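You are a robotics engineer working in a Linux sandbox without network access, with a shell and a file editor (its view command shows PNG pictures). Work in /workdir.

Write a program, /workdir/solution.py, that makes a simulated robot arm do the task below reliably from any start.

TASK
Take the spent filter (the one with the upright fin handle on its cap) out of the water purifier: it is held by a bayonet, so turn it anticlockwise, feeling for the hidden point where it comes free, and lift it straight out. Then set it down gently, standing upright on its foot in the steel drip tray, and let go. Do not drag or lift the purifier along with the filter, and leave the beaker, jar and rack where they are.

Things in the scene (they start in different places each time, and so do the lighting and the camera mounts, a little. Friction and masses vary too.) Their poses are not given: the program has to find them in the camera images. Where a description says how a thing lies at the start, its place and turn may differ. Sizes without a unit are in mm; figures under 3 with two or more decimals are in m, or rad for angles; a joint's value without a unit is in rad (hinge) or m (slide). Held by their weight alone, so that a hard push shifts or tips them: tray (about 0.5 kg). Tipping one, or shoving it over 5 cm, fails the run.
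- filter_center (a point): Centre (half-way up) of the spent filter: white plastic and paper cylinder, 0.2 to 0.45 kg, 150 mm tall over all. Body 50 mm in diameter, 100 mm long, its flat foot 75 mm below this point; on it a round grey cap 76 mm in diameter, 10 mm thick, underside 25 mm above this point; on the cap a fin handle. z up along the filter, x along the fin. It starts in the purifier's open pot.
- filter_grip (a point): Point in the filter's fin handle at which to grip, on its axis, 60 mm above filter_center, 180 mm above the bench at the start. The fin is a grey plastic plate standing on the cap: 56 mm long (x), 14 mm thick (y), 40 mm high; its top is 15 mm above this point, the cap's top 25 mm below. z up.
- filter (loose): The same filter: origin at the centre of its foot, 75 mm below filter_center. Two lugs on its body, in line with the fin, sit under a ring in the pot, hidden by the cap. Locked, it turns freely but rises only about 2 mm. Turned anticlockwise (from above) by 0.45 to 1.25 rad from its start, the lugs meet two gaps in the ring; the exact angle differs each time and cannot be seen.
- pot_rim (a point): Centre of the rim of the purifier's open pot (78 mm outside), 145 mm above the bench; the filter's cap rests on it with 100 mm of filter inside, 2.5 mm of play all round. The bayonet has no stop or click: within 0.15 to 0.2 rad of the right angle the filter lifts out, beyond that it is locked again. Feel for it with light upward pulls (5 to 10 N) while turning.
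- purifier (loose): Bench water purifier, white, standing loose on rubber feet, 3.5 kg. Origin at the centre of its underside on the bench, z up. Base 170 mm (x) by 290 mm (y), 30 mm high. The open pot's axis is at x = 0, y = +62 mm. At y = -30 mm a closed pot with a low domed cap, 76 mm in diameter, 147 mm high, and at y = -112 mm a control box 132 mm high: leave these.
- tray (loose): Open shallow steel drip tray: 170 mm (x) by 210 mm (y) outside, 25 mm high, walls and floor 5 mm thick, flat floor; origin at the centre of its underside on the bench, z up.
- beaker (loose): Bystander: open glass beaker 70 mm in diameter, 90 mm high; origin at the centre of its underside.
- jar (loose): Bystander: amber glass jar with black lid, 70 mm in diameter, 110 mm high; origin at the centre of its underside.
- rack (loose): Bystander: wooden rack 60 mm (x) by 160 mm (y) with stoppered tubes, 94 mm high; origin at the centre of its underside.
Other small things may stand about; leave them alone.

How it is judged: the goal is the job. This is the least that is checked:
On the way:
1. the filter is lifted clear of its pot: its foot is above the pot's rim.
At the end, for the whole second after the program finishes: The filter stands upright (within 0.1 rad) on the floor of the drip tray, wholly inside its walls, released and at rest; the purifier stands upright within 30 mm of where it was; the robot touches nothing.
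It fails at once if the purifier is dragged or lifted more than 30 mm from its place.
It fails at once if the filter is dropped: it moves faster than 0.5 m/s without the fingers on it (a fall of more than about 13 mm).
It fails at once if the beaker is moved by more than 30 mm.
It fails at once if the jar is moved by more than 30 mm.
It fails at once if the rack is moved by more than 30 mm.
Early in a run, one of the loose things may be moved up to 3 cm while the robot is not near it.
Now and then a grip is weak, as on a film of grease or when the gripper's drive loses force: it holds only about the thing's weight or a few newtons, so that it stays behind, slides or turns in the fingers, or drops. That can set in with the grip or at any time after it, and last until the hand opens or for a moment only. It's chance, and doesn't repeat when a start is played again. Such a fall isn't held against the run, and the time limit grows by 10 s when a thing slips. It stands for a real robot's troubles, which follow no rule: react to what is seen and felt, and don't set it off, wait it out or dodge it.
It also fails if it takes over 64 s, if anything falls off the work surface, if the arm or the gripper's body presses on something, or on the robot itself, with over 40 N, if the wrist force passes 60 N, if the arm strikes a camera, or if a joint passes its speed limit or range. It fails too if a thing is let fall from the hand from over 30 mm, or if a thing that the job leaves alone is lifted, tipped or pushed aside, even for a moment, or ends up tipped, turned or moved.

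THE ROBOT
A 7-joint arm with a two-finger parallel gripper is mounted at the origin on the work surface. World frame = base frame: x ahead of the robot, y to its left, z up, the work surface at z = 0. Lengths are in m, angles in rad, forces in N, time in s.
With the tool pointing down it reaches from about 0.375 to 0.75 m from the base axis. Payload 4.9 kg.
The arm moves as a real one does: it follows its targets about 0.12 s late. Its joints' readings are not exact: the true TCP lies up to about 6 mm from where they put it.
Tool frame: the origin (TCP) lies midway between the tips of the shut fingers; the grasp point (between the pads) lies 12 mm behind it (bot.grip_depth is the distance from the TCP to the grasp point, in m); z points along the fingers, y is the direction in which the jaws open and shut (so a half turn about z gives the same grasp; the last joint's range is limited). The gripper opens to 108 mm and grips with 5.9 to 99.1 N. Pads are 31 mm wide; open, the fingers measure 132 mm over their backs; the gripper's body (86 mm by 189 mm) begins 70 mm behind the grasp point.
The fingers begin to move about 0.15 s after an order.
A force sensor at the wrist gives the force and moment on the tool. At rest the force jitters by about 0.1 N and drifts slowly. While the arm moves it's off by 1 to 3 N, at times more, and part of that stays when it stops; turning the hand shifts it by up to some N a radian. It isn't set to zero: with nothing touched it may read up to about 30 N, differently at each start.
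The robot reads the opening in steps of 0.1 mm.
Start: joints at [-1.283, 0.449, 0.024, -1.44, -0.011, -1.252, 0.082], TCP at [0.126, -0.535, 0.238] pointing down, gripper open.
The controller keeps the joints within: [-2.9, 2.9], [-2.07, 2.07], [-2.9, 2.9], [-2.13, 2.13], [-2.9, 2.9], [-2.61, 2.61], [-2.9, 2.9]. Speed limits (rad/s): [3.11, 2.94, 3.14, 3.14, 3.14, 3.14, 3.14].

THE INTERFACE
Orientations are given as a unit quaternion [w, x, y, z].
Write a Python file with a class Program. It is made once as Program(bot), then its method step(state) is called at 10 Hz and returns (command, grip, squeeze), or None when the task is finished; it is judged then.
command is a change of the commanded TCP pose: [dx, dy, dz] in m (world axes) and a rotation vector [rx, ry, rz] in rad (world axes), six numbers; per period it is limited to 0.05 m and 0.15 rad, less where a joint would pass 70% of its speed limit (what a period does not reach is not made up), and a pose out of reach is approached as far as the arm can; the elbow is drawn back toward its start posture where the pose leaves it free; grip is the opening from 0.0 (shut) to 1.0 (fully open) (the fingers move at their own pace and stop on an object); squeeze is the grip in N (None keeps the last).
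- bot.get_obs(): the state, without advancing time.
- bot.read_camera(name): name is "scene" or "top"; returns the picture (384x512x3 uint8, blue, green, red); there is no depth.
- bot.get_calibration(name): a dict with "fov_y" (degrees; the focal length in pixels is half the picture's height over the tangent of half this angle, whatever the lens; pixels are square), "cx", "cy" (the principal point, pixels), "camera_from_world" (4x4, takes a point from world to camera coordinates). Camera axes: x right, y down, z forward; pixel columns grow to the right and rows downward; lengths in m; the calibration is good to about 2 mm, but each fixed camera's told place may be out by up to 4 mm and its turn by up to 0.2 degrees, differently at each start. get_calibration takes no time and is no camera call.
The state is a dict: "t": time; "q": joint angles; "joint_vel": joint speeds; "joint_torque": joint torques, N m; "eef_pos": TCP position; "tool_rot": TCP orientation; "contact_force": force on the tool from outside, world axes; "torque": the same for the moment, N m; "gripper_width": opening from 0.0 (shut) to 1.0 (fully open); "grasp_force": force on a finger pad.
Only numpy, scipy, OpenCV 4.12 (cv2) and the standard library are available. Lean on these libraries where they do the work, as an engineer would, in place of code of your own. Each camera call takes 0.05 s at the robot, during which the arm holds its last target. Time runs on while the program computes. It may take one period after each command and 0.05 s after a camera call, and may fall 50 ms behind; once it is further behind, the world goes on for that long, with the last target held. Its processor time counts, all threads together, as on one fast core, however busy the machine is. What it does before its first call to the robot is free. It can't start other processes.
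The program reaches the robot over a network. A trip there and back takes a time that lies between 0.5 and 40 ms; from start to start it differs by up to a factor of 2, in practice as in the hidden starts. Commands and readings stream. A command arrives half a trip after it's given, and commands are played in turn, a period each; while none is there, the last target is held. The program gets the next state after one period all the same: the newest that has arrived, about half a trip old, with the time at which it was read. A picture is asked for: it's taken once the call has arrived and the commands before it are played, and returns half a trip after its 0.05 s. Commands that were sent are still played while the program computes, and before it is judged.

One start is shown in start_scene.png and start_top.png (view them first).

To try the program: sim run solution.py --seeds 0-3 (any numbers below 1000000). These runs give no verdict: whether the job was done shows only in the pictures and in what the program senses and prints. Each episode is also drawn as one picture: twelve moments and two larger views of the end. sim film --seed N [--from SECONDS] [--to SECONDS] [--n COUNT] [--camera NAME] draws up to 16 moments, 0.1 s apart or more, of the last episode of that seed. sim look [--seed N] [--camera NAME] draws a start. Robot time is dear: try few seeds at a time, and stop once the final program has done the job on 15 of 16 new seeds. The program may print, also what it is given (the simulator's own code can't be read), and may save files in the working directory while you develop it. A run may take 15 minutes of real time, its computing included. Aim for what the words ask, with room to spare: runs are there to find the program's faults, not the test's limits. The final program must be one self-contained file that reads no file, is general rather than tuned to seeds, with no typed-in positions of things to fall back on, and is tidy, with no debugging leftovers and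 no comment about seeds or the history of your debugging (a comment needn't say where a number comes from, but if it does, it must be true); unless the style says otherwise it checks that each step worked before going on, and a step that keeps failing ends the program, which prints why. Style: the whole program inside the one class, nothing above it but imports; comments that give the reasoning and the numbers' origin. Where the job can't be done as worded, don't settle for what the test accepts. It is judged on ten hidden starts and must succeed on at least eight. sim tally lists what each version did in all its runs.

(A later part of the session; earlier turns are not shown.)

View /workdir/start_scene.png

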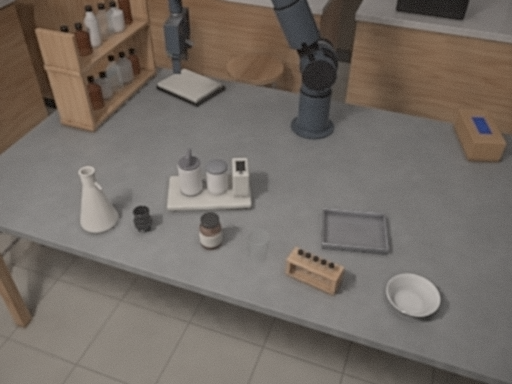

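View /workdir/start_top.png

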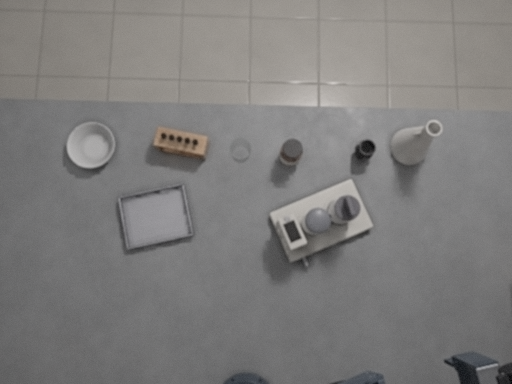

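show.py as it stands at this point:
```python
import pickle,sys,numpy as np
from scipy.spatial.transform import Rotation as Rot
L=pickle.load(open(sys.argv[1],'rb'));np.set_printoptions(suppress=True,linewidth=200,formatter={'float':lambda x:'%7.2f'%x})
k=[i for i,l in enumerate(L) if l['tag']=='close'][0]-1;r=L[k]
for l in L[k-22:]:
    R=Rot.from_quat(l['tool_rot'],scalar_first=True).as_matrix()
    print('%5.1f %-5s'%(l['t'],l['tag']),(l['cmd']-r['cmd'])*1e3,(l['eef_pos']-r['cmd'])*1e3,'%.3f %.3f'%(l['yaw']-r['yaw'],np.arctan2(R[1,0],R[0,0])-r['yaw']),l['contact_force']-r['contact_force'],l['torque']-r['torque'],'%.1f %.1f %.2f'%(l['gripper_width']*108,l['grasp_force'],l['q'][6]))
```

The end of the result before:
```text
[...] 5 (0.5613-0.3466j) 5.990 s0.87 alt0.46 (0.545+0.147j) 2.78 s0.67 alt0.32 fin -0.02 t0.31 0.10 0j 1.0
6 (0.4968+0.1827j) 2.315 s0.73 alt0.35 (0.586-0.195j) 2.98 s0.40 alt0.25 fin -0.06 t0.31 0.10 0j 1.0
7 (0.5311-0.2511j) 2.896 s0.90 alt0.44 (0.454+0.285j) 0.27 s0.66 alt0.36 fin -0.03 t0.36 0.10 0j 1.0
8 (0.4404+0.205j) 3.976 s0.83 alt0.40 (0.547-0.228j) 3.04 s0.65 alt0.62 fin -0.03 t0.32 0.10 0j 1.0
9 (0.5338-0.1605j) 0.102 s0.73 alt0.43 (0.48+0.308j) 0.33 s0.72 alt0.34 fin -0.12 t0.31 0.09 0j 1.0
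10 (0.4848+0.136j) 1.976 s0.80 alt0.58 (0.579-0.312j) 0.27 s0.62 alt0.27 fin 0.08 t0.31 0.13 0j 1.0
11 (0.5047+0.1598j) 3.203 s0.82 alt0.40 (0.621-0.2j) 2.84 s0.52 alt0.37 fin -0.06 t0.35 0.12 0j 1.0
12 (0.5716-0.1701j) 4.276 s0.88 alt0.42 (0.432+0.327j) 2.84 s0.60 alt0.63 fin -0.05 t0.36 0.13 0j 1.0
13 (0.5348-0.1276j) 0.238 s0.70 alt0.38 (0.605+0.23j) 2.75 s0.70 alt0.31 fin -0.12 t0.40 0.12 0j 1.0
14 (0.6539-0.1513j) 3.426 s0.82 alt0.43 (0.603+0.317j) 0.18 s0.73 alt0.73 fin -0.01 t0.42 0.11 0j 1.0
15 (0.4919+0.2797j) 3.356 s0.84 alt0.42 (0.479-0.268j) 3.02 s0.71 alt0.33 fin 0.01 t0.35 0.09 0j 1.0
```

```bash
cd /workdir; cp solution.py part1.py; cat > part2.py <<'E'

    # ------------------------------------------------------------------ sensing

    def _measured(self):
        """The TCP's place, height and heading (of its x axis) as the joints report them."""
        x, y, z = self.state["eef_pos"]
        axis = Rotation.from_quat(np.roll(self.state["tool_rot"], -1)).apply([1, 0, 0])
        return x + 1j * y, z, np.arctan2(axis[1], axis[0])

    def _pull(self):
        """How hard the hand pulls upward (N); negative when it presses down."""
        return self.zero[2] - self.state["contact_force"][2]

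    def _side_force(self):
        fx, fy, _ = self.state["contact_force"] - self.zero
        return fx + 1j * fy

    def _give_way(self):
        """A sideways step along the side force, so that the pot guides the hand instead of the
        hand dragging the pot. The arm yields about 1 mm to 4 N, and 0.1 mm/N takes out 40% of a
        push per period, about the most its lag allows. The first 0.5 N is sensor error."""
        force = self._side_force()
        return np.exp(1j * np.angle(force)) * np.clip(1e-4 * (abs(force) - 0.5), 0, 0.001)

    def _gap(self):
        return self.state["gripper_width"] * self.SPAN

    def _check_hold(self):
        if self._gap() < self.FIN - 0.004:
            raise self.Slipped("the fin has left the fingers")

    # ------------------------------------------------------------------ moving

    def _send(self, side=0j, up=0.0, turn=0.0):
        """One period's command; xy, z and yaw keep track of the commanded pose."""
        self.xy, self.z, self.yaw = self.xy + side, self.z + up, self.yaw + turn
        return np.array([side.real, side.imag, up, 0, 0, turn]), self.opening / self.SPAN, self.squeeze

    def _wait(self, seconds):
        for _ in range(round(seconds / self.DT)):
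            yield self._send()

    def _move(self, xy=None, z=None, yaw=None, speed=0.25, holding=False):
        """A straight move with a cosine speed profile; speed is the mean. Turning at a mean of
        0.8 rad/s peaks at 1.26, inside the limit of 0.15 rad a period."""
        side = 0j if xy is None else xy - self.xy
        up = 0.0 if z is None else z - self.z
        turn = 0.0 if yaw is None else yaw - self.yaw
        length = np.hypot(abs(side), up)
        seconds = max(length / speed, 2 * np.sqrt(length), abs(turn) / 0.8, 0.2)
        phase = np.linspace(0, np.pi, int(seconds / self.DT) + 2)
        for share in np.diff(-np.cos(phase) / 2):
            yield self._send(side * share, up * share, turn * share)
            if holding:
                self._check_hold()

    def _travel(self, xy, yaw):
        """Take the empty hand up and over to a place, and see that it got there."""
        if self.z < self.TRAVEL_Z - 0.04:
            yield from self._move(z=self.TRAVEL_Z)
        for _ in range(3):
            yield from self._move(xy, self.TRAVEL_Z, yaw)
            yield from self._wait(0.3)
            at, z, heading = self._measured()
            short = np.angle(np.exp(1j * (yaw - heading)))
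            if abs(at - xy) < 0.004 and abs(short) < 0.03:
                return
            self.xy, self.z, self.yaw = at, z, yaw - short
        raise self.Failed("the arm cannot reach the place it needs")

    def _tare(self):
        """Zero the force sensor with the hand empty and at rest."""
        readings = []
        for _ in range(3):
            yield self._send()
            readings.append(self.state["contact_force"])
        self.zero = np.mean(readings, axis=0)

    def _lower(self, z, speed, least_pull, holding=False):
        """Go down to z, but stop when something bears the hand up. True if something did."""
        while self.z > z + 1e-6:
            yield self._send(self._give_way() if holding else 0j, -min(speed * self.DT, self.z - z))
            if holding:
                self._check_hold()
            if self._pull() < least_pull:
                # The command runs ahead of the arm; take back what has not been played.
                yield self._send(up=max(self._measured()[1] - self.z, 0.0))
                return True
        return False

    def _hand_heading(self, xy, fin, turn_to_come):
        """Of the two headings that grip the fin, the one that keeps the last joint nearest to
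        mid-range, where the hand's x axis points away from the base."""
        middle = np.angle(xy) - turn_to_come / 2
        return middle + (fin - middle + np.pi / 2) % np.pi - np.pi / 2

    # ------------------------------------------------------------------ the steps

    def _grip(self, foot):
        """From above the fin: go down over it and close on it, letting it centre the hand."""
        self.opening = self.OPEN
        yield from self._move(z=foot + 0.157)       # just over the fin's top
        yield from self._wait(0.3)
        yield from self._tare()
        if (yield from self._lower(foot + self.grip_z, 0.015, -4.0)):
            yield from self._move(z=self.z + 0.008)
            if self.z > foot + 0.148:
                raise self.Slipped("the fingers met something beside the fin")
        yield from self._wait(0.2)
        yield from self._tare()
        # Close by steps with the least force, pausing while one finger pushes the fin.
        self.squeeze = 6.0
        for _ in range(50):
            if self.opening <= self.FIN - 0.006:
                break
            if abs(self._side_force()) < 2.5:
                self.opening -= 0.003
            yield self._send(self._give_way())
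        self.opening, self.squeeze = 0.0, self.SQUEEZE
        for _ in range(5):
            yield self._send(self._give_way())
        if abs(self._gap() - self.FIN) > 0.003:
            raise self.Slipped(f"the fingers closed to {self._gap() * 1000:.0f} mm, not on the fin")

    def _unlock(self):
        """Pull lightly and turn until the filter rises. The hand turns only while it feels the
        ring, so it cannot run past the gaps. False if the turn's range ends first."""
        ring = self._measured()[1] + 0.002      # locked, the filter rises about 2 mm
        seat_ring = ring
        error = None
        for _ in range(200):
            self._check_hold()
            pull, z = self._pull(), self._measured()[1]
            turned = self.yaw - self.locked_yaw
            felt = pull > self.RING_FELT
            if felt:
                ring = z
            if ring > seat_ring + 0.005:
                raise self.Slipped("the fingers slid up the fin")
            if z > ring + 0.0015:
                if turned < 0.2:    # the gaps begin at 0.45 - 0.2 rad at the earliest
                    raise self.Slipped("the hand rose but the filter is still locked")
                return True
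            if (turned > self.LAST_TURN) if self.sense > 0 else (turned < 0.2):
                return False
            # The contact gives about 15 N/mm and the arm's servo winds up against it, so the
            # height follows a PI law; rising is capped at 2.5 mm/s to meet the ring softly.
            last, error = error, self.PULL - pull
            up = 5e-5 * error + (0.0 if last is None else 3e-5 * (error - last))
            turning = felt and abs(self._side_force()) < 5.0
            yield self._send(self._give_way(), np.clip(up, -0.001, 0.00025),
                             0.02 * self.sense * turning)
        raise self.Slipped("the filter neither turns nor rises")

    def _withdraw(self, seat):
        """Lift straight out of the pot, giving way sideways."""
        # The lugs have only just entered the gaps; a little more turn centres them.
        for _ in range(4):
            yield self._send(self._give_way(), 0.0003, 0.02 * self.sense)
        speed = 0.0
        while self.z < seat + self.LIFT - 1e-6:
            # Slowly for 30 mm: the lugs pass the ring, and a fin that is only sliding through
            # the fingers, which feels the same as the filter's weight, would have left them.
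            left = seat + self.LIFT - self.z
            top = 0.012 if self.z < seat + 0.030 else min(0.07, np.sqrt(0.3 * left))
            speed = min(speed + max(0.003, speed / 2), top)
            yield self._send(self._give_way(), min(speed * self.DT, left))
            self._check_hold()
            if self._pull() > 10.0:
                yield self._send(up=min(self._measured()[1] - self.z, 0.0) - 0.0005)
                raise self.Slipped("the filter is caught in the pot")

    def _set_down(self, floor):
        """Lower the hanging filter until the floor at that height carries it, and let go."""
        due = floor + self.grip_z
        # If it has slid in the fingers it lands early, by 28 mm at most. So feel the way from
        # there, and creep where an unslipped filter is due.
        yield from self._move(z=due + 0.033, speed=0.12, holding=True)
        yield from self._wait(0.2)
        bearing = self._pull() - 2.0
        landed = ((yield from self._lower(due + 0.005, 0.010, bearing, holding=True))
                  or (yield from self._lower(due - 0.012, 0.004, bearing, holding=True)))
        if not landed:
            raise self.Failed("nothing was felt under the filter where the floor should be")
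        yield from self._let_go()

    def _let_go(self):
        """Pass the filter's weight to what it stands on, then open, slowly at first."""
        for _ in range(6):
            yield self._send(self._give_way(), np.clip(-4e-5 * (self._pull() + 0.5), -3e-4, 5e-4))
        for self.opening in (self.FIN + 0.002, self.FIN + 0.005, self.FIN + 0.012, self.OPEN):
            yield self._send()
        yield from self._wait(0.4)
        if self._gap() < self.FIN + 0.010:
            raise self.Failed("the gripper does not open")

    def _survey(self):
        """Find the purifier, the fin and the tray, and keep the pictures to follow them by."""
        for _ in range(3):
            self.first = {name: self._look(name) for name in ("top", "scene")}
            top = self.first["top"]
            *purifier, match = self._find(top, self.purifier_outline, 1)
            # The purifier's base is as wide as the tray, so keep the search off it.
            *tray, tray_match = self._find(top, self.tray_outline, 2,
                                           np.abs(self.grid - purifier[0]) > 0.15)
            # In trial pictures true matches scored at least 0.70 and 0.40.
            if match > 0.55 and tray_match > 0.28:
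                self.purifier, self.tray = purifier, tray
                self.fin = self._fin_heading(top, self._pot(*purifier), self.SEATED_FOOT)
                return
            yield from self._wait(0.3)
        raise self.Failed(f"purifier or tray not found (matches {match:.2f}, {tray_match:.2f})")

    def _pot(self, place, yaw):
        return place + self.POT * np.exp(1j * yaw)

    def _approach(self):
        """Hover over the fin, following the purifier if it has been moved meanwhile. The arm
        hides it from the top camera, but not from the scene camera."""
        pot, fin = self._pot(*self.purifier), self.fin
        for _ in range(3):
            yield from self._travel(pot, self._hand_heading(pot, fin, self.LAST_TURN))
            place, yaw, match = self._follow(self.first["scene"], self._look("scene"),
                                             self.purifier_outline, *self.purifier)
            moved = abs(self._pot(place, yaw) - pot)
            self._say(f"follow {match:.2f} {moved*1000:.1f} {yaw - self.purifier[1]:.3f}")
            if match < 0.4:
                continue
            if moved < 0.003:
                return
            self._say(f"the purifier has moved by {moved * 1000:.0f} mm")
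            pot, fin = self._pot(place, yaw), self.fin + yaw - self.purifier[1]
        raise self.Failed("the purifier cannot be seen at rest under the hand")

    def _tray_now(self):
        """The tray's centre, from the camera that sees more of it past the arm."""
        fits = [self._follow(view, self._look(name), self.tray_outline, *self.tray)
                for name, view in self.first.items()]
        self._say(f"tray {[(round(abs(f[0]-self.tray[0])*1000,1),round(f[2],2)) for f in fits]}")
        place, _, match = max(fits, key=lambda fit: fit[2])
        if match < 0.3:
            raise self.Failed("the tray is no longer to be seen")
        return place

    def _take_out(self):
        """From above the fin: grip, unlock and withdraw, gripping afresh after a slip."""
        for _ in range(5):
            seat = self.SEATED_FOOT + self.grip_z
            try:
                yield from self._grip(self.SEATED_FOOT)
                self.target = self._tray_now()
                if (yield from self._unlock()):
                    self._say(f"free after {self.yaw - self.locked_yaw:.2f} rad")
                    yield from self._withdraw(seat)
                    return
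                # Only a drifted force sensor hides the gaps; a new grip zeroes it again.
                self._say("no gap felt; feeling back the other way")
                self.sense = -self.sense
            except self.Slipped as why:
                self._say(f"{why}; gripping again")
            if self._gap() > self.FIN - 0.004:
                yield from self._lower(seat - 0.004, 0.008, 0.0)
            yield from self._let_go()
        raise self.Failed("the filter would not come out in five tries")

    def _job(self):
        self.xy, self.z, self.yaw = self._measured()
        yield from self._survey()
        yield from self._approach()
        self.locked_yaw, self.sense = self.yaw, 1
        yield from self._take_out()
        try:
            yield from self._move(self.target, speed=0.22, holding=True)
            yield from self._set_down(self.TRAY_FLOOR)
        except self.Slipped as why:
            self._say(f"{why}")
        self._say(f"released at {(self.z-self.grip_z-self.TRAY_FLOOR)*1000:.1f}")
        yield from self._move(z=self.TRAVEL_Z)
        yield from self._wait(0.3)
E
cat > devtail.py <<'E'


import pickle as _pk, time as _tm
_Base = Program
class Program(_Base):
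    def __init__(s, bot):
        s.log=[]; s.pics=[]; s.name='logs/r%d.pkl'%(int(abs(bot.get_calibration('top')['camera_from_world'][2,3])*1e7)%100000)
        super().__init__(bot); print(s.name)
    def _look(s,c):
        v=super()._look(c); s.pics.append((s.state['t'],c,v)); return v
    def step(s, st):
        r=super().step(st)
        g=s.job; tag=[]
        while g is not None and getattr(g,'gi_frame',None) is not None: tag.append(g.gi_code.co_name); g=g.gi_yieldfrom
        s.log.append(dict(st,tag='/'.join(tag[-2:]),cmd=np.array([s.xy.real,s.xy.imag,s.z]),yaw=s.yaw,zero=s.zero,op=s.opening))
        if r is None or len(s.log)%20==0: _pk.dump((s.log,s.pics if r is None else []),open(s.name,'wb'))
        return r
E
cat > show.py <<'E'
import pickle,sys,numpy as np
L,_=pickle.load(open(sys.argv[1],'rb'));np.set_printoptions(suppress=True,linewidth=200,formatter={'float':lambda x:'%6.1f'%x})
a,b=map(float,sys.argv[2:4]);k=int(sys.argv[4]) if len(sys.argv)>4 else 1
S=[l for l in L if a<=l['t']<=b][::k];r=S[0]['cmd']*[1,1,0]
for l in S: print('%5.1f %-20s'%(l['t'],l['tag'][-20:]),(l['cmd']-r)*1e3,(l['eef_pos']-r)*1e3,'%.2f'%l['yaw'],l['contact_force']-l['zero'],'%.2f'%l['torque'][2],'%.1f %.1f'%(l['gripper_width']*108,l['grasp_force']))
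E
cat part1.py part2.py > solution.py; cat solution.py devtail.py > dev.py; sim run dev.py --seeds 0-3
```

```text
seed 0: ran (31.82 s, 0.43 s of it while the program computed)
  peaks (forces smoothed over 0.04 s; joint_speed as a share of its limit): {'wrist_N': 13.27, 'joint_speed': 0.23}
  printed:
    logs/r24177.pkl
      3.9 s  follow 0.99 0.1 0.000
     10.7 s  tray [(np.float64(17.1), np.float64(0.77)), (np.float64(9.6), np.float64(0.81))]
     15.5 s  free after 0.36 rad
     29.4 s  released at 0.0
seed 1: ran (34.03 s, 0.53 s of it while the program computed)
  peaks (forces smoothed over 0.04 s; joint_speed as a share of its limit): {'wrist_N': 11.08, 'joint_speed': 0.45}
  printed:
    logs/r44412.pkl
      2.7 s  follow 0.90 0.4 -0.001
     10.0 s  tray [(np.float64(25.5), np.float64(0.95)), (np.float64(24.2), np.float64(0.75))]
     17.2 s  free after 0.88 rad
     31.6 s  released at -0.3
seed 2: ran (34.73 s, 0.44 s of it while the program computed)
  peaks (forces smoothed over 0.04 s; joint_speed as a share of its limit): {'wrist_N': 13.04, 'joint_speed': 0.41}
  printed:
    logs/r96799.pkl
      4.4 s  follow 0.99 0.1 0.001
     11.4 s  tray [(np.float64(18.0), np.float64(0.95)), (np.float64(16.9), np.float64(0.79))]
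     18.0 s  free after 0.84 rad
     32.3 s  released at 0.3
seed 3: ran (32.07 s, 0.59 s of it while the program computed)
  peaks (forces smoothed over 0.04 s; joint_speed as a share of its limit): {'wrist_N': 14.28, 'joint_speed': 0.49}
  printed:
    logs/r24502.pkl
      2.5 s  follow 0.99 0.1 0.001
      9.3 s  tray [(np.float64(22.7), np.float64(0.94)), (np.float64(22.9), np.float64(0.81))]
     15.9 s  free after 0.72 rad
     29.7 s  released at -0.4
seed 0 drawn, picture: /workdir/pics/film_28_0.png
seed 1 drawn, picture: /workdir/pics/film_28_1.png
seed 2 drawn, picture: /workdir/pics/film_28_2.png
seed 3 drawn, picture: /workdir/pics/film_28_3.png
4 run
```

View /workdir/pics/film_28_0.png

```bash
cd /workdir; python3 show.py logs/r24502.pkl 6.5 21; python3 show.py logs/r24502.pkl 27 31
```

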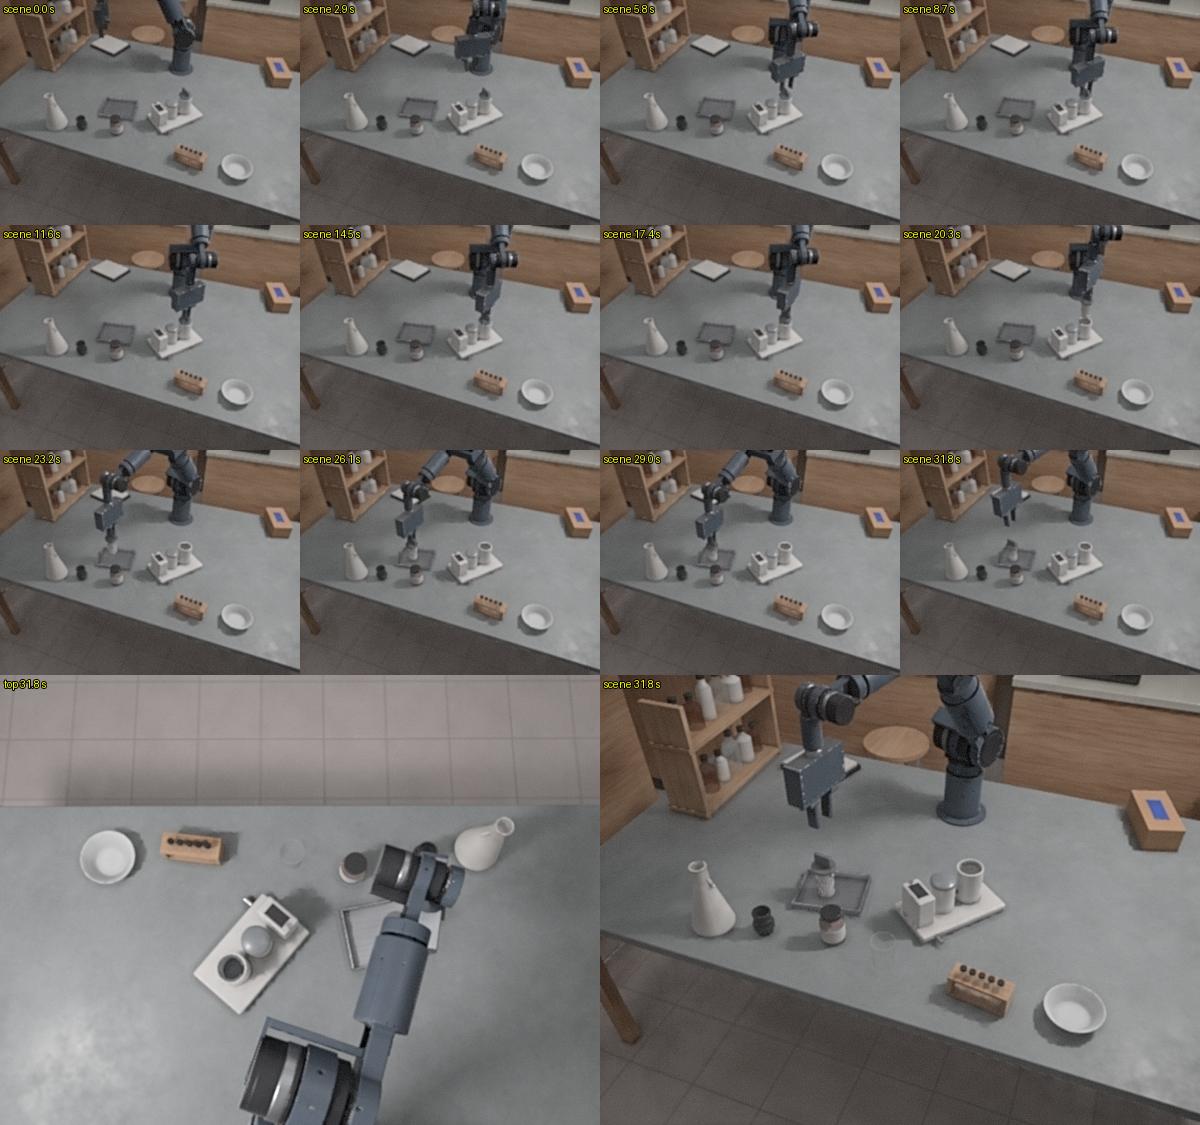

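```text
  6.6 _grip/_wait          [   0.0    0.0  165.5] [  -0.0   -0.2  166.1] -2.23 [   0.1    0.0    0.2] 0.02 50.0 0.0
  6.7 _grip/_tare          [   0.0    0.0  165.5] [  -0.0   -0.2  166.0] -2.23 [   0.1    0.2    0.3] 0.01 50.0 0.0
  6.8 _grip/_tare          [   0.0    0.0  165.5] [   0.0   -0.2  166.0] -2.23 [   0.2    0.2    0.3] 0.01 50.0 0.0
  6.9 _grip/_tare          [   0.0    0.0  165.5] [  -0.0   -0.2  166.0] -2.23 [   0.1    0.1    0.3] 0.02 50.0 0.0
  7.0 _take_out/_grip      [   0.0    0.0  165.5] [   0.0   -0.2  166.0] -2.23 [  -0.0   -0.0    0.1] 0.01 50.0 0.0
  7.1 _take_out/_grip      [   0.0    0.0  165.5] [  -0.0   -0.2  166.0] -2.23 [   0.1   -0.1    0.0] 0.02 50.0 0.0
  7.2 _take_out/_grip      [   0.0    0.0  165.5] [  -0.0   -0.2  166.0] -2.23 [  -0.0   -0.2    0.1] 0.01 48.5 0.0
  7.3 _take_out/_grip      [   0.0    0.0  165.5] [   0.0   -0.2  166.0] -2.23 [   0.0   -0.2   -0.1] 0.02 45.7 0.0
  7.4 _take_out/_grip      [   0.0    0.0  165.5] [   0.0   -0.2  166.0] -2.23 [  -0.1   -0.1   -0.2] 0.01 42.7 0.0
  7.5 _take_out/_grip      [   0.0    0.0  165.5] [  -0.0   -0.2  166.0] -2.23 [  -0.1   -0.2   -0.1] 0.01 39.6 0.0
  7.6 _take_out/_grip      [   0.0    0.0  165.5] [  -0.0   -0.2  166.0] -2.23 [   0.0   -0.1   -0.1] 0.01 36.7 0.0
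  7.7 _take_out/_grip      [   0.0    0.0  165.5] [  -0.0   -0.2  165.9] -2.23 [   0.0   -0.2   -0.1] 0.02 33.7 0.0
  7.8 _take_out/_grip      [   0.0    0.0  165.5] [  -0.0   -0.2  165.9] -2.23 [  -0.0   -0.2    0.0] 0.02 30.6 0.0
  7.9 _take_out/_grip      [   0.0    0.0  165.5] [  -0.1   -0.2  165.9] -2.23 [  -0.0   -0.1    0.1] 0.02 27.7 0.0
  8.0 _take_out/_grip      [   0.0    0.0  165.5] [  -0.1   -0.2  165.9] -2.23 [   0.0   -0.3   -0.1] 0.01 24.7 0.0
  8.1 _take_out/_grip      [   0.0    0.0  165.5] [  -0.1   -0.2  165.9] -2.23 [  -0.4    0.1   -0.2] 0.01 21.6 0.3
  8.2 _take_out/_grip      [  -0.0    0.0  165.5] [  -0.1   -0.1  165.9] -2.23 [  -0.6    0.2   -0.7] 0.02 18.7 0.6
  8.3 _take_out/_grip      [  -0.6    0.5  165.5] [  -1.1    0.5  165.9] -2.23 [  -6.5    5.8    5.1] 0.06 15.8 3.9
  8.4 _take_out/_grip      [  -1.2    1.0  165.5] [  -1.8    1.1  165.8] -2.23 [  -5.9    5.2   11.8] 0.10 14.1 6.0
  8.5 _take_out/_grip      [  -1.6    1.4  165.5] [  -1.7    1.1  165.8] -2.23 [  -4.9    3.7   10.6] 0.09 14.1 6.0
  8.6 _take_out/_grip      [  -1.9    1.5  165.5] [  -1.8    1.0  165.8] -2.23 [  -2.9    1.9    7.7] 0.07 14.1 6.0
  8.7 _take_out/_grip      [  -2.0    1.6  165.5] [  -1.8    1.1  165.8] -2.23 [  -1.7    0.9    6.2] 0.04 14.1 6.0
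  8.8 _take_out/_grip      [  -2.0    1.6  165.5] [  -1.8    1.1  165.8] -2.23 [  -0.9    0.4    5.6] 0.04 14.1 6.0
  8.9 _take_out/_grip      [  -2.0    1.6  165.5] [  -1.9    1.2  165.8] -2.23 [  -0.3   -0.1    5.7] 0.05 13.9 50.0
  9.0 _take_out/_grip      [  -2.0    1.6  165.5] [  -1.9    1.2  165.8] -2.23 [  -0.2    0.1    5.9] 0.05 13.9 50.0
  9.1 _take_out/_grip      [  -2.0    1.6  165.5] [  -1.9    1.2  165.8] -2.23 [  -0.2    0.2    5.9] 0.04 13.9 50.0
  9.2 _take_out/_grip      [  -2.0    1.6  165.5] [  -1.9    1.2  165.8] -2.23 [  -0.1    0.0    5.9] 0.04 13.9 50.0
  9.3 _take_out/_unlock    [  -2.0    1.6  165.8] [  -1.9    1.2  165.8] -2.23 [  -0.2    0.1    5.9] 0.05 13.9 50.0
  9.8 _take_out/_unlock    [  -2.0    1.6  166.0] [  -1.9    1.2  165.8] -2.23 [  -0.1    0.1    5.9] 0.05 13.9 50.0
  9.9 _take_out/_unlock    [  -2.1    1.6  166.2] [  -1.9    1.2  165.8] -2.23 [  -0.8    0.3    3.9] 0.04 13.9 50.0
 10.0 _take_out/_unlock    [  -2.1    1.6  166.5] [  -2.0    1.2  165.9] -2.23 [  -0.8   -0.1    1.2] 0.02 13.9 50.0
 10.1 _take_out/_unlock    [  -2.1    1.6  166.6] [  -2.1    1.4  166.0] -2.23 [  -0.4    0.1   -2.9] 0.03 13.9 50.0
 10.2 _take_out/_unlock    [  -2.1    1.6  166.8] [  -2.1    1.5  166.2] -2.23 [   0.1   -0.1   -3.5] 0.01 13.9 50.0
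 10.3 _take_out/_unlock    [  -2.1    1.6  167.0] [  -2.2    1.6  166.6] -2.23 [   0.1   -0.5   -3.4] 0.02 13.9 50.0
 10.4 _take_out/_unlock    [  -2.1    1.6  167.2] [  -2.4    1.7  166.8] -2.23 [  -0.3   -0.2   -3.7] 0.02 13.9 50.0
 10.5 _take_out/_unlock    [  -2.1    1.6  167.4] [  -2.4    1.7  167.0] -2.23 [  -0.3   -0.2   -3.6] 0.03 13.9 50.0
 10.6 _take_out/_unlock    [  -2.1    1.6  167.6] [  -2.2    1.6  167.4] -2.23 [  -0.1   -0.1   -3.5] 0.01 13.9 50.0
 10.7 _take_out/_unlock    [  -2.1    1.6  167.8] [  -2.2    1.6  167.7] -2.23 [  -0.0   -0.4   -3.6] 0.02 13.9 50.0
 10.8 _take_out/_unlock    [  -2.1    1.6  167.8] [  -2.2    1.5  167.9] -2.21 [   0.4   -0.5   -6.2] 0.01 13.9 50.0
 10.9 _take_out/_unlock    [  -2.1    1.6  167.7] [  -2.2    1.5  167.9] -2.19 [   0.4   -0.7   -8.2] -0.03 13.9 50.0
 11.0 _take_out/_unlock    [  -2.1    1.6  167.3] [  -2.1    1.7  168.0] -2.17 [  -0.3   -0.8  -12.0] -0.05 13.9 50.0
 11.1 _take_out/_unlock    [  -2.1    1.6  167.2] [  -2.0    1.7  167.9] -2.15 [   0.2   -0.6  -10.8] -0.03 13.9 50.0
 11.2 _take_out/_unlock    [  -2.1    1.6  167.2] [  -2.0    1.7  167.9] -2.13 [   0.2   -0.0   -8.9] -0.01 13.9 50.0
 11.3 _take_out/_unlock    [  -2.1    1.6  167.2] [  -2.0    1.6  167.9] -2.11 [  -0.2    0.1   -8.1] -0.03 13.9 50.0
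 11.4 _take_out/_unlock    [  -2.1    1.6  167.2] [  -2.0    1.4  167.9] -2.09 [   0.2    0.2   -7.0] -0.00 13.9 50.0
 11.5 _take_out/_unlock    [  -2.1    1.6  167.3] [  -2.0    1.3  167.9] -2.07 [  -0.4   -0.1   -7.0] -0.00 13.9 50.0
 11.6 _take_out/_unlock    [  -2.1    1.6  167.3] [  -2.0    1.3  167.9] -2.05 [  -0.3    0.1   -6.5] -0.00 13.9 50.0
 11.7 _take_out/_unlock    [  -2.1    1.6  167.4] [  -2.1    1.3  167.9] -2.03 [   0.1   -0.3   -6.7] -0.01 13.9 50.0
 11.8 _take_out/_unlock    [  -2.1    1.5  167.4] [  -2.1    1.3  167.9] -2.01 [  -0.2   -0.5   -6.7] -0.01 13.9 50.0
 11.9 _take_out/_unlock    [  -2.1    1.5  167.4] [  -2.1    1.3  167.8] -1.99 [   0.4   -0.1   -7.1] -0.00 13.9 50.0
 12.0 _take_out/_unlock    [  -2.1    1.5  167.4] [  -2.1    1.3  167.9] -1.97 [   0.1   -0.0   -7.2] -0.00 13.9 50.0
 12.1 _take_out/_unlock    [  -2.1    1.5  167.4] [  -2.1    1.3  167.9] -1.95 [  -0.2   -0.4   -7.2] -0.01 13.9 50.0
 12.2 _take_out/_unlock    [  -2.1    1.5  167.5] [  -2.1    1.4  167.9] -1.93 [   0.0   -0.3   -7.2] -0.00 13.9 50.0
 12.3 _take_out/_unlock    [  -2.1    1.5  167.5] [  -2.1    1.4  167.9] -1.91 [  -0.2   -0.2   -7.2] -0.01 13.9 50.0
 12.4 _take_out/_unlock    [  -2.1    1.5  167.4] [  -2.1    1.4  167.9] -1.89 [  -0.2   -0.3   -7.8] -0.01 13.9 50.0
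 12.5 _take_out/_unlock    [  -2.1    1.5  167.4] [  -2.1    1.4  167.9] -1.87 [  -0.2   -0.3   -8.1] -0.01 13.9 50.0
 12.6 _take_out/_unlock    [  -2.1    1.5  167.4] [  -2.1    1.3  167.9] -1.85 [   0.1   -0.2   -7.7] -0.01 13.9 50.0
 12.7 _take_out/_unlock    [  -2.1    1.5  167.4] [  -2.1    1.3  167.9] -1.83 [  -0.1   -0.1   -7.6] 0.00 13.9 50.0
 12.8 _take_out/_unlock    [  -2.1    1.5  167.4] [  -2.1    1.3  167.9] -1.81 [  -0.1   -0.4   -7.7] -0.01 13.9 50.0
 12.9 _take_out/_unlock    [  -2.1    1.5  167.4] [  -2.1    1.3  167.9] -1.79 [  -0.2   -0.1   -7.7] -0.01 13.9 50.0
 13.0 _take_out/_unlock    [  -2.1    1.5  167.4] [  -2.1    1.3  167.9] -1.77 [   0.5   -0.1   -7.6] 0.00 13.9 50.0
 13.1 _take_out/_unlock    [  -2.1    1.5  167.4] [  -2.1    1.3  167.9] -1.75 [  -0.0   -0.1   -7.5] -0.00 13.9 50.0
 13.2 _take_out/_unlock    [  -2.1    1.5  167.4] [  -2.0    1.3  167.9] -1.73 [  -0.1   -0.1   -7.3] 0.00 13.9 50.0
 13.3 _take_out/_unlock    [  -2.1    1.5  167.4] [  -2.1    1.3  167.9] -1.71 [  -0.4   -0.5   -7.5] 0.00 13.9 50.0
 13.4 _take_out/_unlock    [  -2.1    1.5  167.4] [  -2.0    1.3  167.9] -1.69 [   0.2   -0.4   -6.8] 0.02 13.9 50.0
 13.5 _take_out/_unlock    [  -2.1    1.5  167.5] [  -2.0    1.3  167.9] -1.67 [   0.4   -0.2   -6.9] 0.01 13.9 50.0
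 13.6 _take_out/_unlock    [  -2.1    1.5  167.4] [  -2.1    1.3  167.9] -1.65 [  -0.2   -0.2   -7.9] 0.01 13.9 50.0
 13.7 _take_out/_unlock    [  -2.1    1.5  167.5] [  -2.0    1.3  167.9] -1.63 [   0.3   -0.3   -7.0] 0.01 13.9 50.0
 13.8 _take_out/_unlock    [  -2.1    1.5  167.6] [  -2.1    1.3  168.0] -1.61 [  -0.3   -0.7   -6.2] 0.00 13.9 50.0
 13.9 _take_out/_unlock    [  -2.1    1.5  167.6] [  -2.0    1.3  168.0] -1.59 [   0.1   -0.5   -6.6] 0.01 13.9 50.0
 14.0 _take_out/_unlock    [  -2.1    1.5  167.7] [  -2.0    1.2  168.1] -1.57 [   0.3   -0.1   -6.4] -0.00 13.9 50.0
 14.1 _take_out/_unlock    [  -2.1    1.5  167.8] [  -1.9    1.2  168.2] -1.57 [  -0.0   -0.1   -5.5] 0.01 13.9 50.0
 14.2 _take_out/_unlock    [  -2.1    1.5  167.9] [  -1.8    1.2  168.3] -1.55 [   0.6   -0.2   -5.7] -0.01 13.9 50.0
 14.3 _take_out/_unlock    [  -2.1    1.5  168.0] [  -1.9    1.1  168.3] -1.55 [   0.3    0.2   -5.6] -0.00 13.9 50.0
 14.4 _take_out/_unlock    [  -2.1    1.5  168.1] [  -2.1    0.9  168.3] -1.55 [   0.7   -0.2   -4.8] 0.00 13.9 50.0
 14.5 _take_out/_unlock    [  -2.1    1.5  168.3] [  -2.5    1.0  168.4] -1.55 [   0.3   -0.3   -4.8] 0.01 13.9 50.0
 14.6 _take_out/_unlock    [  -2.1    1.5  168.3] [  -2.4    1.0  168.9] -1.53 [   0.0   -0.5   -6.2] 0.02 13.9 50.0
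 14.7 _take_out/_unlock    [  -2.1    1.5  168.3] [  -2.3    1.1  169.1] -1.51 [   0.1   -0.5   -6.5] 0.00 13.9 50.0
 14.8 _take_out/_unlock    [  -2.1    1.5  168.6] [  -2.3    1.1  169.1] -1.51 [  -0.9   -0.1   -3.7] 0.02 13.9 50.0
 14.9 _take_out/_unlock    [  -2.1    1.5  168.8] [  -2.2    1.3  169.1] -1.51 [  -0.5   -0.4   -3.5] 0.04 13.9 50.0
 15.0 _take_out/_unlock    [  -2.1    1.5  169.0] [  -2.0    1.3  169.2] -1.51 [  -0.5   -0.1   -3.6] 0.03 13.9 50.0
 15.1 _take_out/_unlock    [  -2.1    1.5  169.2] [  -2.0    1.3  169.3] -1.51 [  -0.4   -0.4   -3.7] 0.04 13.9 50.0
 15.2 _take_out/_unlock    [  -2.1    1.5  169.4] [  -2.1    1.1  169.5] -1.51 [  -0.2   -0.2   -3.4] 0.02 13.9 50.0
 15.3 _take_out/_unlock    [  -2.1    1.5  169.6] [  -2.1    1.2  169.6] -1.51 [  -0.3   -0.4   -3.5] 0.03 13.9 50.0
 15.4 _take_out/_unlock    [  -2.1    1.5  169.8] [  -2.1    1.3  169.8] -1.51 [  -0.1   -0.3   -3.4] 0.04 13.9 50.0
 15.5 _take_out/_unlock    [  -2.1    1.5  170.0] [  -2.1    1.3  170.0] -1.51 [  -0.1   -0.2   -3.6] 0.03 13.9 50.0
 15.6 _take_out/_unlock    [  -2.1    1.5  170.2] [  -2.1    1.2  170.2] -1.51 [  -0.1   -0.4   -3.6] 0.03 13.9 50.0
 15.7 _take_out/_unlock    [  -2.1    1.5  170.4] [  -2.1    1.3  170.4] -1.51 [   0.2   -0.2   -3.4] 0.03 13.9 50.0
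 15.8 _take_out/_unlock    [  -2.1    1.5  170.6] [  -2.1    1.2  170.6] -1.51 [   0.2   -0.2   -3.6] 0.03 13.9 50.0
 15.9 _take_out/_withdraw  [  -2.1    1.5  170.9] [  -2.1    1.3  170.8] -1.49 [   0.1   -0.3   -3.6] 0.03 13.9 50.0
 16.0 _take_out/_withdraw  [  -2.1    1.5  171.2] [  -2.2    1.2  171.0] -1.47 [   0.2   -0.6   -3.4] 0.03 13.9 50.0
 16.1 _take_out/_withdraw  [  -2.1    1.5  171.5] [  -2.2    1.3  171.0] -1.45 [  -0.6   -0.4   -4.2] 0.01 13.9 50.0
 16.2 _take_out/_withdraw  [  -2.1    1.5  171.8] [  -2.0    1.7  170.9] -1.43 [  -0.0   -0.2   -3.7] 0.03 13.9 50.0
 16.3 _take_out/_withdraw  [  -2.1    1.5  172.1] [  -1.9    1.6  171.3] -1.43 [   0.1   -0.0   -3.1] 0.04 13.9 50.0
 16.4 _take_out/_withdraw  [  -2.1    1.5  172.7] [  -1.9    1.4  171.9] -1.43 [  -0.1   -0.4   -3.3] 0.02 13.9 50.0
 16.5 _take_out/_withdraw  [  -2.1    1.5  173.6] [  -2.1    1.5  172.3] -1.43 [  -0.1   -0.1   -3.6] 0.01 13.9 50.0
 16.6 _take_out/_withdraw  [  -2.1    1.5  174.8] [  -2.4    1.0  172.9] -1.43 [   0.1   -0.2   -3.5] 0.02 13.9 50.0
 16.7 _take_out/_withdraw  [  -2.1    1.5  176.0] [  -2.5    1.0  173.7] -1.43 [  -0.3   -0.2   -3.5] 0.02 13.9 50.0
 16.8 _take_out/_withdraw  [  -2.1    1.5  177.2] [  -2.3    1.0  174.9] -1.43 [  -0.2   -0.1   -3.7] 0.02 13.9 50.0
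 16.9 _take_out/_withdraw  [  -2.1    1.5  178.4] [  -2.2    1.1  176.2] -1.43 [  -0.1    0.2   -3.9] 0.02 13.9 50.0
 17.0 _take_out/_withdraw  [  -2.1    1.5  179.6] [  -2.1    1.2  177.4] -1.43 [  -0.1    0.1   -3.3] 0.03 13.9 50.0
 17.1 _take_out/_withdraw  [  -2.1    1.5  180.8] [  -2.1    1.2  178.6] -1.43 [  -0.0    0.1   -3.4] 0.02 13.9 50.0
 17.2 _take_out/_withdraw  [  -2.1    1.5  182.0] [  -2.1    1.2  179.8] -1.43 [   0.3    0.1   -3.9] 0.03 13.9 50.0
 17.3 _take_out/_withdraw  [  -2.1    1.5  183.2] [  -2.1    1.2  181.0] -1.43 [   0.3   -0.3   -4.0] 0.01 13.9 50.0
 17.4 _take_out/_withdraw  [  -2.1    1.5  184.4] [  -2.1    1.2  182.2] -1.43 [   0.0   -0.3   -3.6] 0.01 13.9 50.0
 17.5 _take_out/_withdraw  [  -2.1    1.5  185.6] [  -2.1    1.2  183.4] -1.43 [   0.1   -0.2   -3.8] 0.02 13.9 50.0
 17.6 _take_out/_withdraw  [  -2.1    1.5  186.8] [  -2.1    1.2  184.6] -1.43 [  -0.1    0.0   -3.7] 0.03 13.9 50.0
 17.7 _take_out/_withdraw  [  -2.1    1.4  188.0] [  -2.1    1.2  185.8] -1.43 [   0.3   -0.5   -3.6] 0.01 13.9 50.0
 17.8 _take_out/_withdraw  [  -2.1    1.4  189.2] [  -2.1    1.2  187.0] -1.43 [   0.4   -0.0   -3.5] 0.02 13.9 50.0
 17.9 _take_out/_withdraw  [  -2.1    1.4  190.4] [  -2.1    1.2  188.2] -1.43 [  -0.2    0.3   -3.7] 0.01 13.9 50.0
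 18.0 _take_out/_withdraw  [  -2.1    1.4  191.6] [  -2.2    1.2  189.4] -1.43 [   0.1   -0.3   -3.4] 0.01 13.9 50.0
 18.1 _take_out/_withdraw  [  -2.1    1.4  192.8] [  -2.1    1.2  190.6] -1.43 [  -0.1   -0.5   -3.5] 0.03 13.9 50.0
 18.2 _take_out/_withdraw  [  -2.1    1.4  194.0] [  -2.1    1.2  191.8] -1.43 [   0.4   -0.7   -3.4] 0.02 13.9 50.0
 18.3 _take_out/_withdraw  [  -2.1    1.4  195.2] [  -2.1    1.2  193.0] -1.43 [   0.3   -0.0   -3.6] 0.02 13.9 50.0
 18.4 _take_out/_withdraw  [  -2.1    1.4  196.4] [  -2.1    1.2  194.2] -1.43 [   0.1   -0.1   -3.4] 0.02 13.9 50.0
 18.5 _take_out/_withdraw  [  -2.1    1.4  198.2] [  -2.1    1.2  195.4] -1.43 [   0.0   -0.2   -3.7] 0.02 13.9 50.0
 18.6 _take_out/_withdraw  [  -2.1    1.4  200.9] [  -2.1    1.2  196.6] -1.43 [   0.4   -0.1   -3.5] 0.02 13.9 50.0
 18.7 _take_out/_withdraw  [  -2.1    1.4  204.9] [  -2.2    1.2  198.3] -1.43 [  -0.3    0.2   -3.7] 0.03 13.9 50.0
 18.8 _take_out/_withdraw  [  -2.1    1.4  211.0] [  -2.2    1.2  200.9] -1.43 [  -0.3    0.1   -3.8] 0.03 13.9 50.0
 18.9 _take_out/_withdraw  [  -2.1    1.4  218.0] [  -2.2    1.2  204.8] -1.43 [  -0.3   -0.0   -3.7] 0.02 13.9 50.0
 19.0 _take_out/_withdraw  [  -2.1    1.4  225.0] [  -2.2    1.2  210.4] -1.43 [   0.0    0.3   -3.4] 0.02 13.9 50.0
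 19.1 _take_out/_withdraw  [  -2.1    1.4  232.0] [  -2.1    1.1  217.2] -1.43 [   0.5   -0.4   -3.5] 0.03 13.9 50.0
 19.2 _take_out/_withdraw  [  -2.1    1.4  239.0] [  -2.1    1.1  224.3] -1.43 [   0.4   -0.4   -3.9] 0.02 13.9 50.0
 19.3 _take_out/_withdraw  [  -2.1    1.4  246.0] [  -2.1    1.2  231.3] -1.43 [  -0.3   -0.3   -2.9] 0.03 13.9 50.0
 19.4 _take_out/_withdraw  [  -2.1    1.4  253.0] [  -2.0    1.4  238.1] -1.43 [  -0.2   -0.5   -3.5] 0.04 13.9 50.0
 19.5 _take_out/_withdraw  [  -2.1    1.4  260.0] [  -1.9    1.4  245.1] -1.43 [   0.1   -0.2   -3.9] 0.02 13.9 50.0
 19.6 _take_out/_withdraw  [  -2.1    1.4  267.0] [  -1.9    1.4  252.0] -1.43 [   0.5    0.3   -3.2] 0.04 13.9 50.0
 19.7 _take_out/_withdraw  [  -2.1    1.4  274.0] [  -1.9    1.4  259.0] -1.43 [   0.2    0.2   -3.2] 0.02 13.9 50.0
 19.8 _take_out/_withdraw  [  -2.1    1.4  281.0] [  -2.0    1.3  266.0] -1.43 [   0.5   -0.9   -2.9] 0.05 13.9 50.0
 19.9 _take_out/_withdraw  [  -2.1    1.4  288.0] [  -2.0    1.2  273.0] -1.43 [   0.3   -0.1   -3.4] 0.02 13.9 50.0
 20.0 _take_out/_withdraw  [  -2.1    1.4  295.0] [  -2.0    1.2  280.0] -1.43 [  -0.8   -0.2   -3.1] 0.02 13.9 50.0
 20.1 _take_out/_withdraw  [  -2.1    1.4  300.6] [  -2.1    1.1  287.0] -1.43 [   0.4    0.0   -4.0] 0.03 13.9 50.0
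 20.2 _take_out/_withdraw  [  -2.1    1.4  304.4] [  -2.0    1.1  293.9] -1.43 [  -0.1   -0.3   -4.1] 0.01 13.9 50.0
 20.3 _take_out/_withdraw  [  -2.1    1.4  305.5] [  -2.0    1.1  299.7] -1.43 [   0.2   -0.4   -3.3] 0.01 13.9 50.0
 20.4 _job/_move           [  -1.0    3.7  305.5] [  -2.0    1.0  303.8] -1.43 [  -0.3    0.0   -3.3] 0.02 13.9 50.0
 20.5 _job/_move           [   2.5   10.8  305.5] [  -2.0    1.1  305.5] -1.43 [  -0.1   -0.5   -3.4] 0.02 13.9 50.0
 20.6 _job/_move           [   8.1   22.4  305.5] [  -1.3    2.7  305.9] -1.43 [   0.1   -1.1   -3.5] 0.02 13.9 50.0
 20.7 _job/_move           [  15.7   38.2  305.5] [   1.7    8.8  306.1] -1.43 [  -0.7   -1.9   -3.4] 0.03 13.9 50.0
 20.8 _job/_move           [  25.2   57.9  305.5] [   6.9   20.0  306.0] -1.43 [  -1.6   -1.8   -4.3] 0.03 13.9 50.0
 20.9 _job/_move           [  36.4   81.0  305.5] [  14.4   35.2  306.1] -1.43 [  -0.0   -0.6   -2.7] 0.04 13.9 50.0
 21.0 _job/_move           [  48.9  106.8  305.5] [  23.6   54.1  306.2] -1.43 [   0.0   -0.5   -3.8] 0.02 13.9 50.0
 27.1 _set_down/_lower     [   0.0    0.0  128.5] [   0.0   -0.2  129.9] -1.43 [   0.2   -0.4   -3.4] 0.02 13.9 50.0
 27.2 _set_down/_lower     [   0.0    0.0  128.1] [   0.0   -0.2  129.5] -1.43 [   0.1   -0.3   -3.3] 0.02 13.9 50.0
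 27.3 _set_down/_lower     [   0.0    0.0  127.7] [   0.0   -0.2  129.1] -1.43 [  -0.1   -0.2   -3.3] 0.03 13.9 50.0
 27.4 _set_down/_lower     [   0.0    0.0  127.3] [   0.0   -0.2  128.7] -1.43 [   0.1   -0.3   -3.2] 0.02 13.9 50.0
 27.5 _set_down/_lower     [   0.0    0.0  126.9] [   0.0   -0.2  128.3] -1.43 [   0.1   -0.2   -3.6] 0.02 13.9 50.0
 27.6 _set_down/_lower     [   0.0    0.0  126.5] [   0.0   -0.2  127.9] -1.43 [  -0.0   -0.2   -3.8] 0.02 13.9 50.0
 27.7 _set_down/_lower     [   0.0    0.0  126.1] [   0.0   -0.2  127.5] -1.43 [  -0.0   -0.5   -3.4] 0.03 13.9 50.0
 27.8 _set_down/_lower     [  -0.0   -0.0  125.7] [   0.0   -0.2  127.1] -1.43 [  -0.1   -0.5   -3.5] 0.04 13.9 50.0
 27.9 _set_down/_lower     [  -0.0   -0.0  125.3] [   0.0   -0.2  126.7] -1.43 [  -0.0   -0.5   -3.4] 0.03 13.9 50.0
 28.0 _set_down/_lower     [   0.0   -0.0  124.9] [   0.0   -0.2  126.3] -1.43 [   0.3   -0.6   -3.3] 0.01 13.9 50.0
 28.1 _set_down/_lower     [   0.0   -0.0  124.5] [   0.0   -0.2  125.9] -1.43 [  -0.0   -0.5   -3.4] 0.02 13.9 50.0
 28.2 _set_down/_lower     [   0.0   -0.0  125.6] [   0.1   -0.3  125.6] -1.43 [   0.1   -0.0    1.1] 0.02 13.9 50.0
 28.3 _set_down/_let_go    [   0.0   -0.0  125.6] [   0.1   -0.2  125.6] -1.43 [  -0.4   -0.2    0.9] 0.03 13.9 50.0
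 28.4 _set_down/_let_go    [   0.0   -0.0  125.6] [   0.1   -0.3  125.6] -1.43 [  -0.2   -0.1    0.6] 0.03 13.9 50.0
 28.5 _set_down/_let_go    [   0.0   -0.0  125.5] [  -0.0   -0.2  125.6] -1.43 [   0.4   -0.1   -0.4] 0.02 13.9 50.0
 28.6 _set_down/_let_go    [   0.0   -0.0  125.4] [  -0.2   -0.2  125.6] -1.43 [   0.2   -0.2   -2.8] 0.02 13.9 50.0
 28.7 _set_down/_let_go    [   0.0   -0.0  125.3] [  -0.4   -0.3  125.6] -1.43 [  -0.0   -0.3   -3.4] 0.03 13.9 50.0
 28.8 _set_down/_let_go    [   0.0   -0.0  125.1] [  -0.3   -0.3  125.7] -1.43 [   0.1   -0.2   -3.2] 0.02 13.9 50.0
 28.9 _set_down/_let_go    [   0.0   -0.0  125.1] [  -0.2   -0.3  125.8] -1.43 [   0.1   -0.0   -3.4] 0.02 13.9 50.0
 29.0 _set_down/_let_go    [   0.0   -0.0  125.1] [  -0.2   -0.3  125.7] -1.43 [   0.1   -0.2   -3.5] 0.03 13.9 50.0
 29.1 _set_down/_let_go    [   0.0   -0.0  125.1] [  -0.1   -0.3  125.7] -1.43 [   0.3   -0.3   -0.7] 0.02 15.1 0.2
 29.2 _set_down/_let_go    [   0.0   -0.0  125.1] [   0.1   -0.3  125.9] -1.43 [   0.1   -0.0   -0.3] 0.02 17.4 0.0
 29.3 _let_go/_wait        [   0.0   -0.0  125.1] [   0.1   -0.3  125.9] -1.43 [  -0.0   -0.1   -0.2] 0.02 20.9 0.0
 29.4 _let_go/_wait        [   0.0   -0.0  125.1] [   0.1   -0.3  125.9] -1.43 [  -0.1   -0.1   -0.3] 0.02 27.6 0.0
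 29.5 _let_go/_wait        [   0.0   -0.0  125.1] [   0.1   -0.2  125.8] -1.43 [  -0.1   -0.1   -0.3] 0.03 39.3 0.0
 29.6 _let_go/_wait        [   0.0   -0.0  125.1] [   0.1   -0.2  125.7] -1.43 [   0.2    0.1   -0.3] 0.02 48.4 0.0
 29.7 _job/_move           [   0.0   -0.0  130.6] [   0.0   -0.3  125.6] -1.43 [   0.2   -0.0   -0.3] 0.02 49.8 0.0
 29.8 _job/_move           [   0.0   -0.0  146.3] [   0.1   -0.2  125.8] -1.43 [   0.4    0.1   -1.0] 0.03 50.0 0.0
 29.9 _job/_move           [   0.0   -0.0  169.8] [  -0.7   -0.6  129.6] -1.43 [   0.5   -0.3   -1.8] 0.03 50.0 0.0
 30.0 _job/_move           [   0.0   -0.0  197.6] [  -0.8   -0.4  143.1] -1.43 [  -0.2   -1.1   -0.5] 0.03 50.0 0.0
 30.1 _job/_move           [   0.0   -0.0  225.3] [  -0.3    0.1  165.1] -1.43 [   0.3    0.2   -1.5] 0.03 50.0 0.0
 30.2 _job/_move           [   0.0   -0.0  248.8] [   0.1    0.5  191.8] -1.43 [   1.1   -0.4    0.8] 0.04 50.0 0.0
 30.3 _job/_move           [   0.0   -0.0  264.5] [   0.5    0.6  219.5] -1.43 [  -1.3    0.3    0.6] 0.02 50.0 0.0
 30.4 _job/_move           [   0.0   -0.0  270.0] [   0.7    0.7  243.8] -1.43 [  -0.3   -0.9    1.5] 0.02 50.0 0.0
 30.5 _job/_wait           [   0.0   -0.0  270.0] [   0.8    0.7  261.0] -1.43 [   0.5   -1.4    0.6] 0.01 50.0 0.0
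 30.6 _job/_wait           [   0.0   -0.0  270.0] [   0.6    0.5  268.8] -1.43 [   0.4   -0.4    0.5] 0.03 50.0 0.0
 30.7 _job/_wait           [   0.0   -0.0  270.0] [  -0.0    0.2  270.0] -1.43 [   0.2   -0.2   -0.3] 0.03 50.0 0.0
 30.8                      [   0.0   -0.0  270.0] [  -0.3   -0.1  270.2] -1.43 [   0.1   -0.2   -0.3] 0.03 50.0 0.0
```

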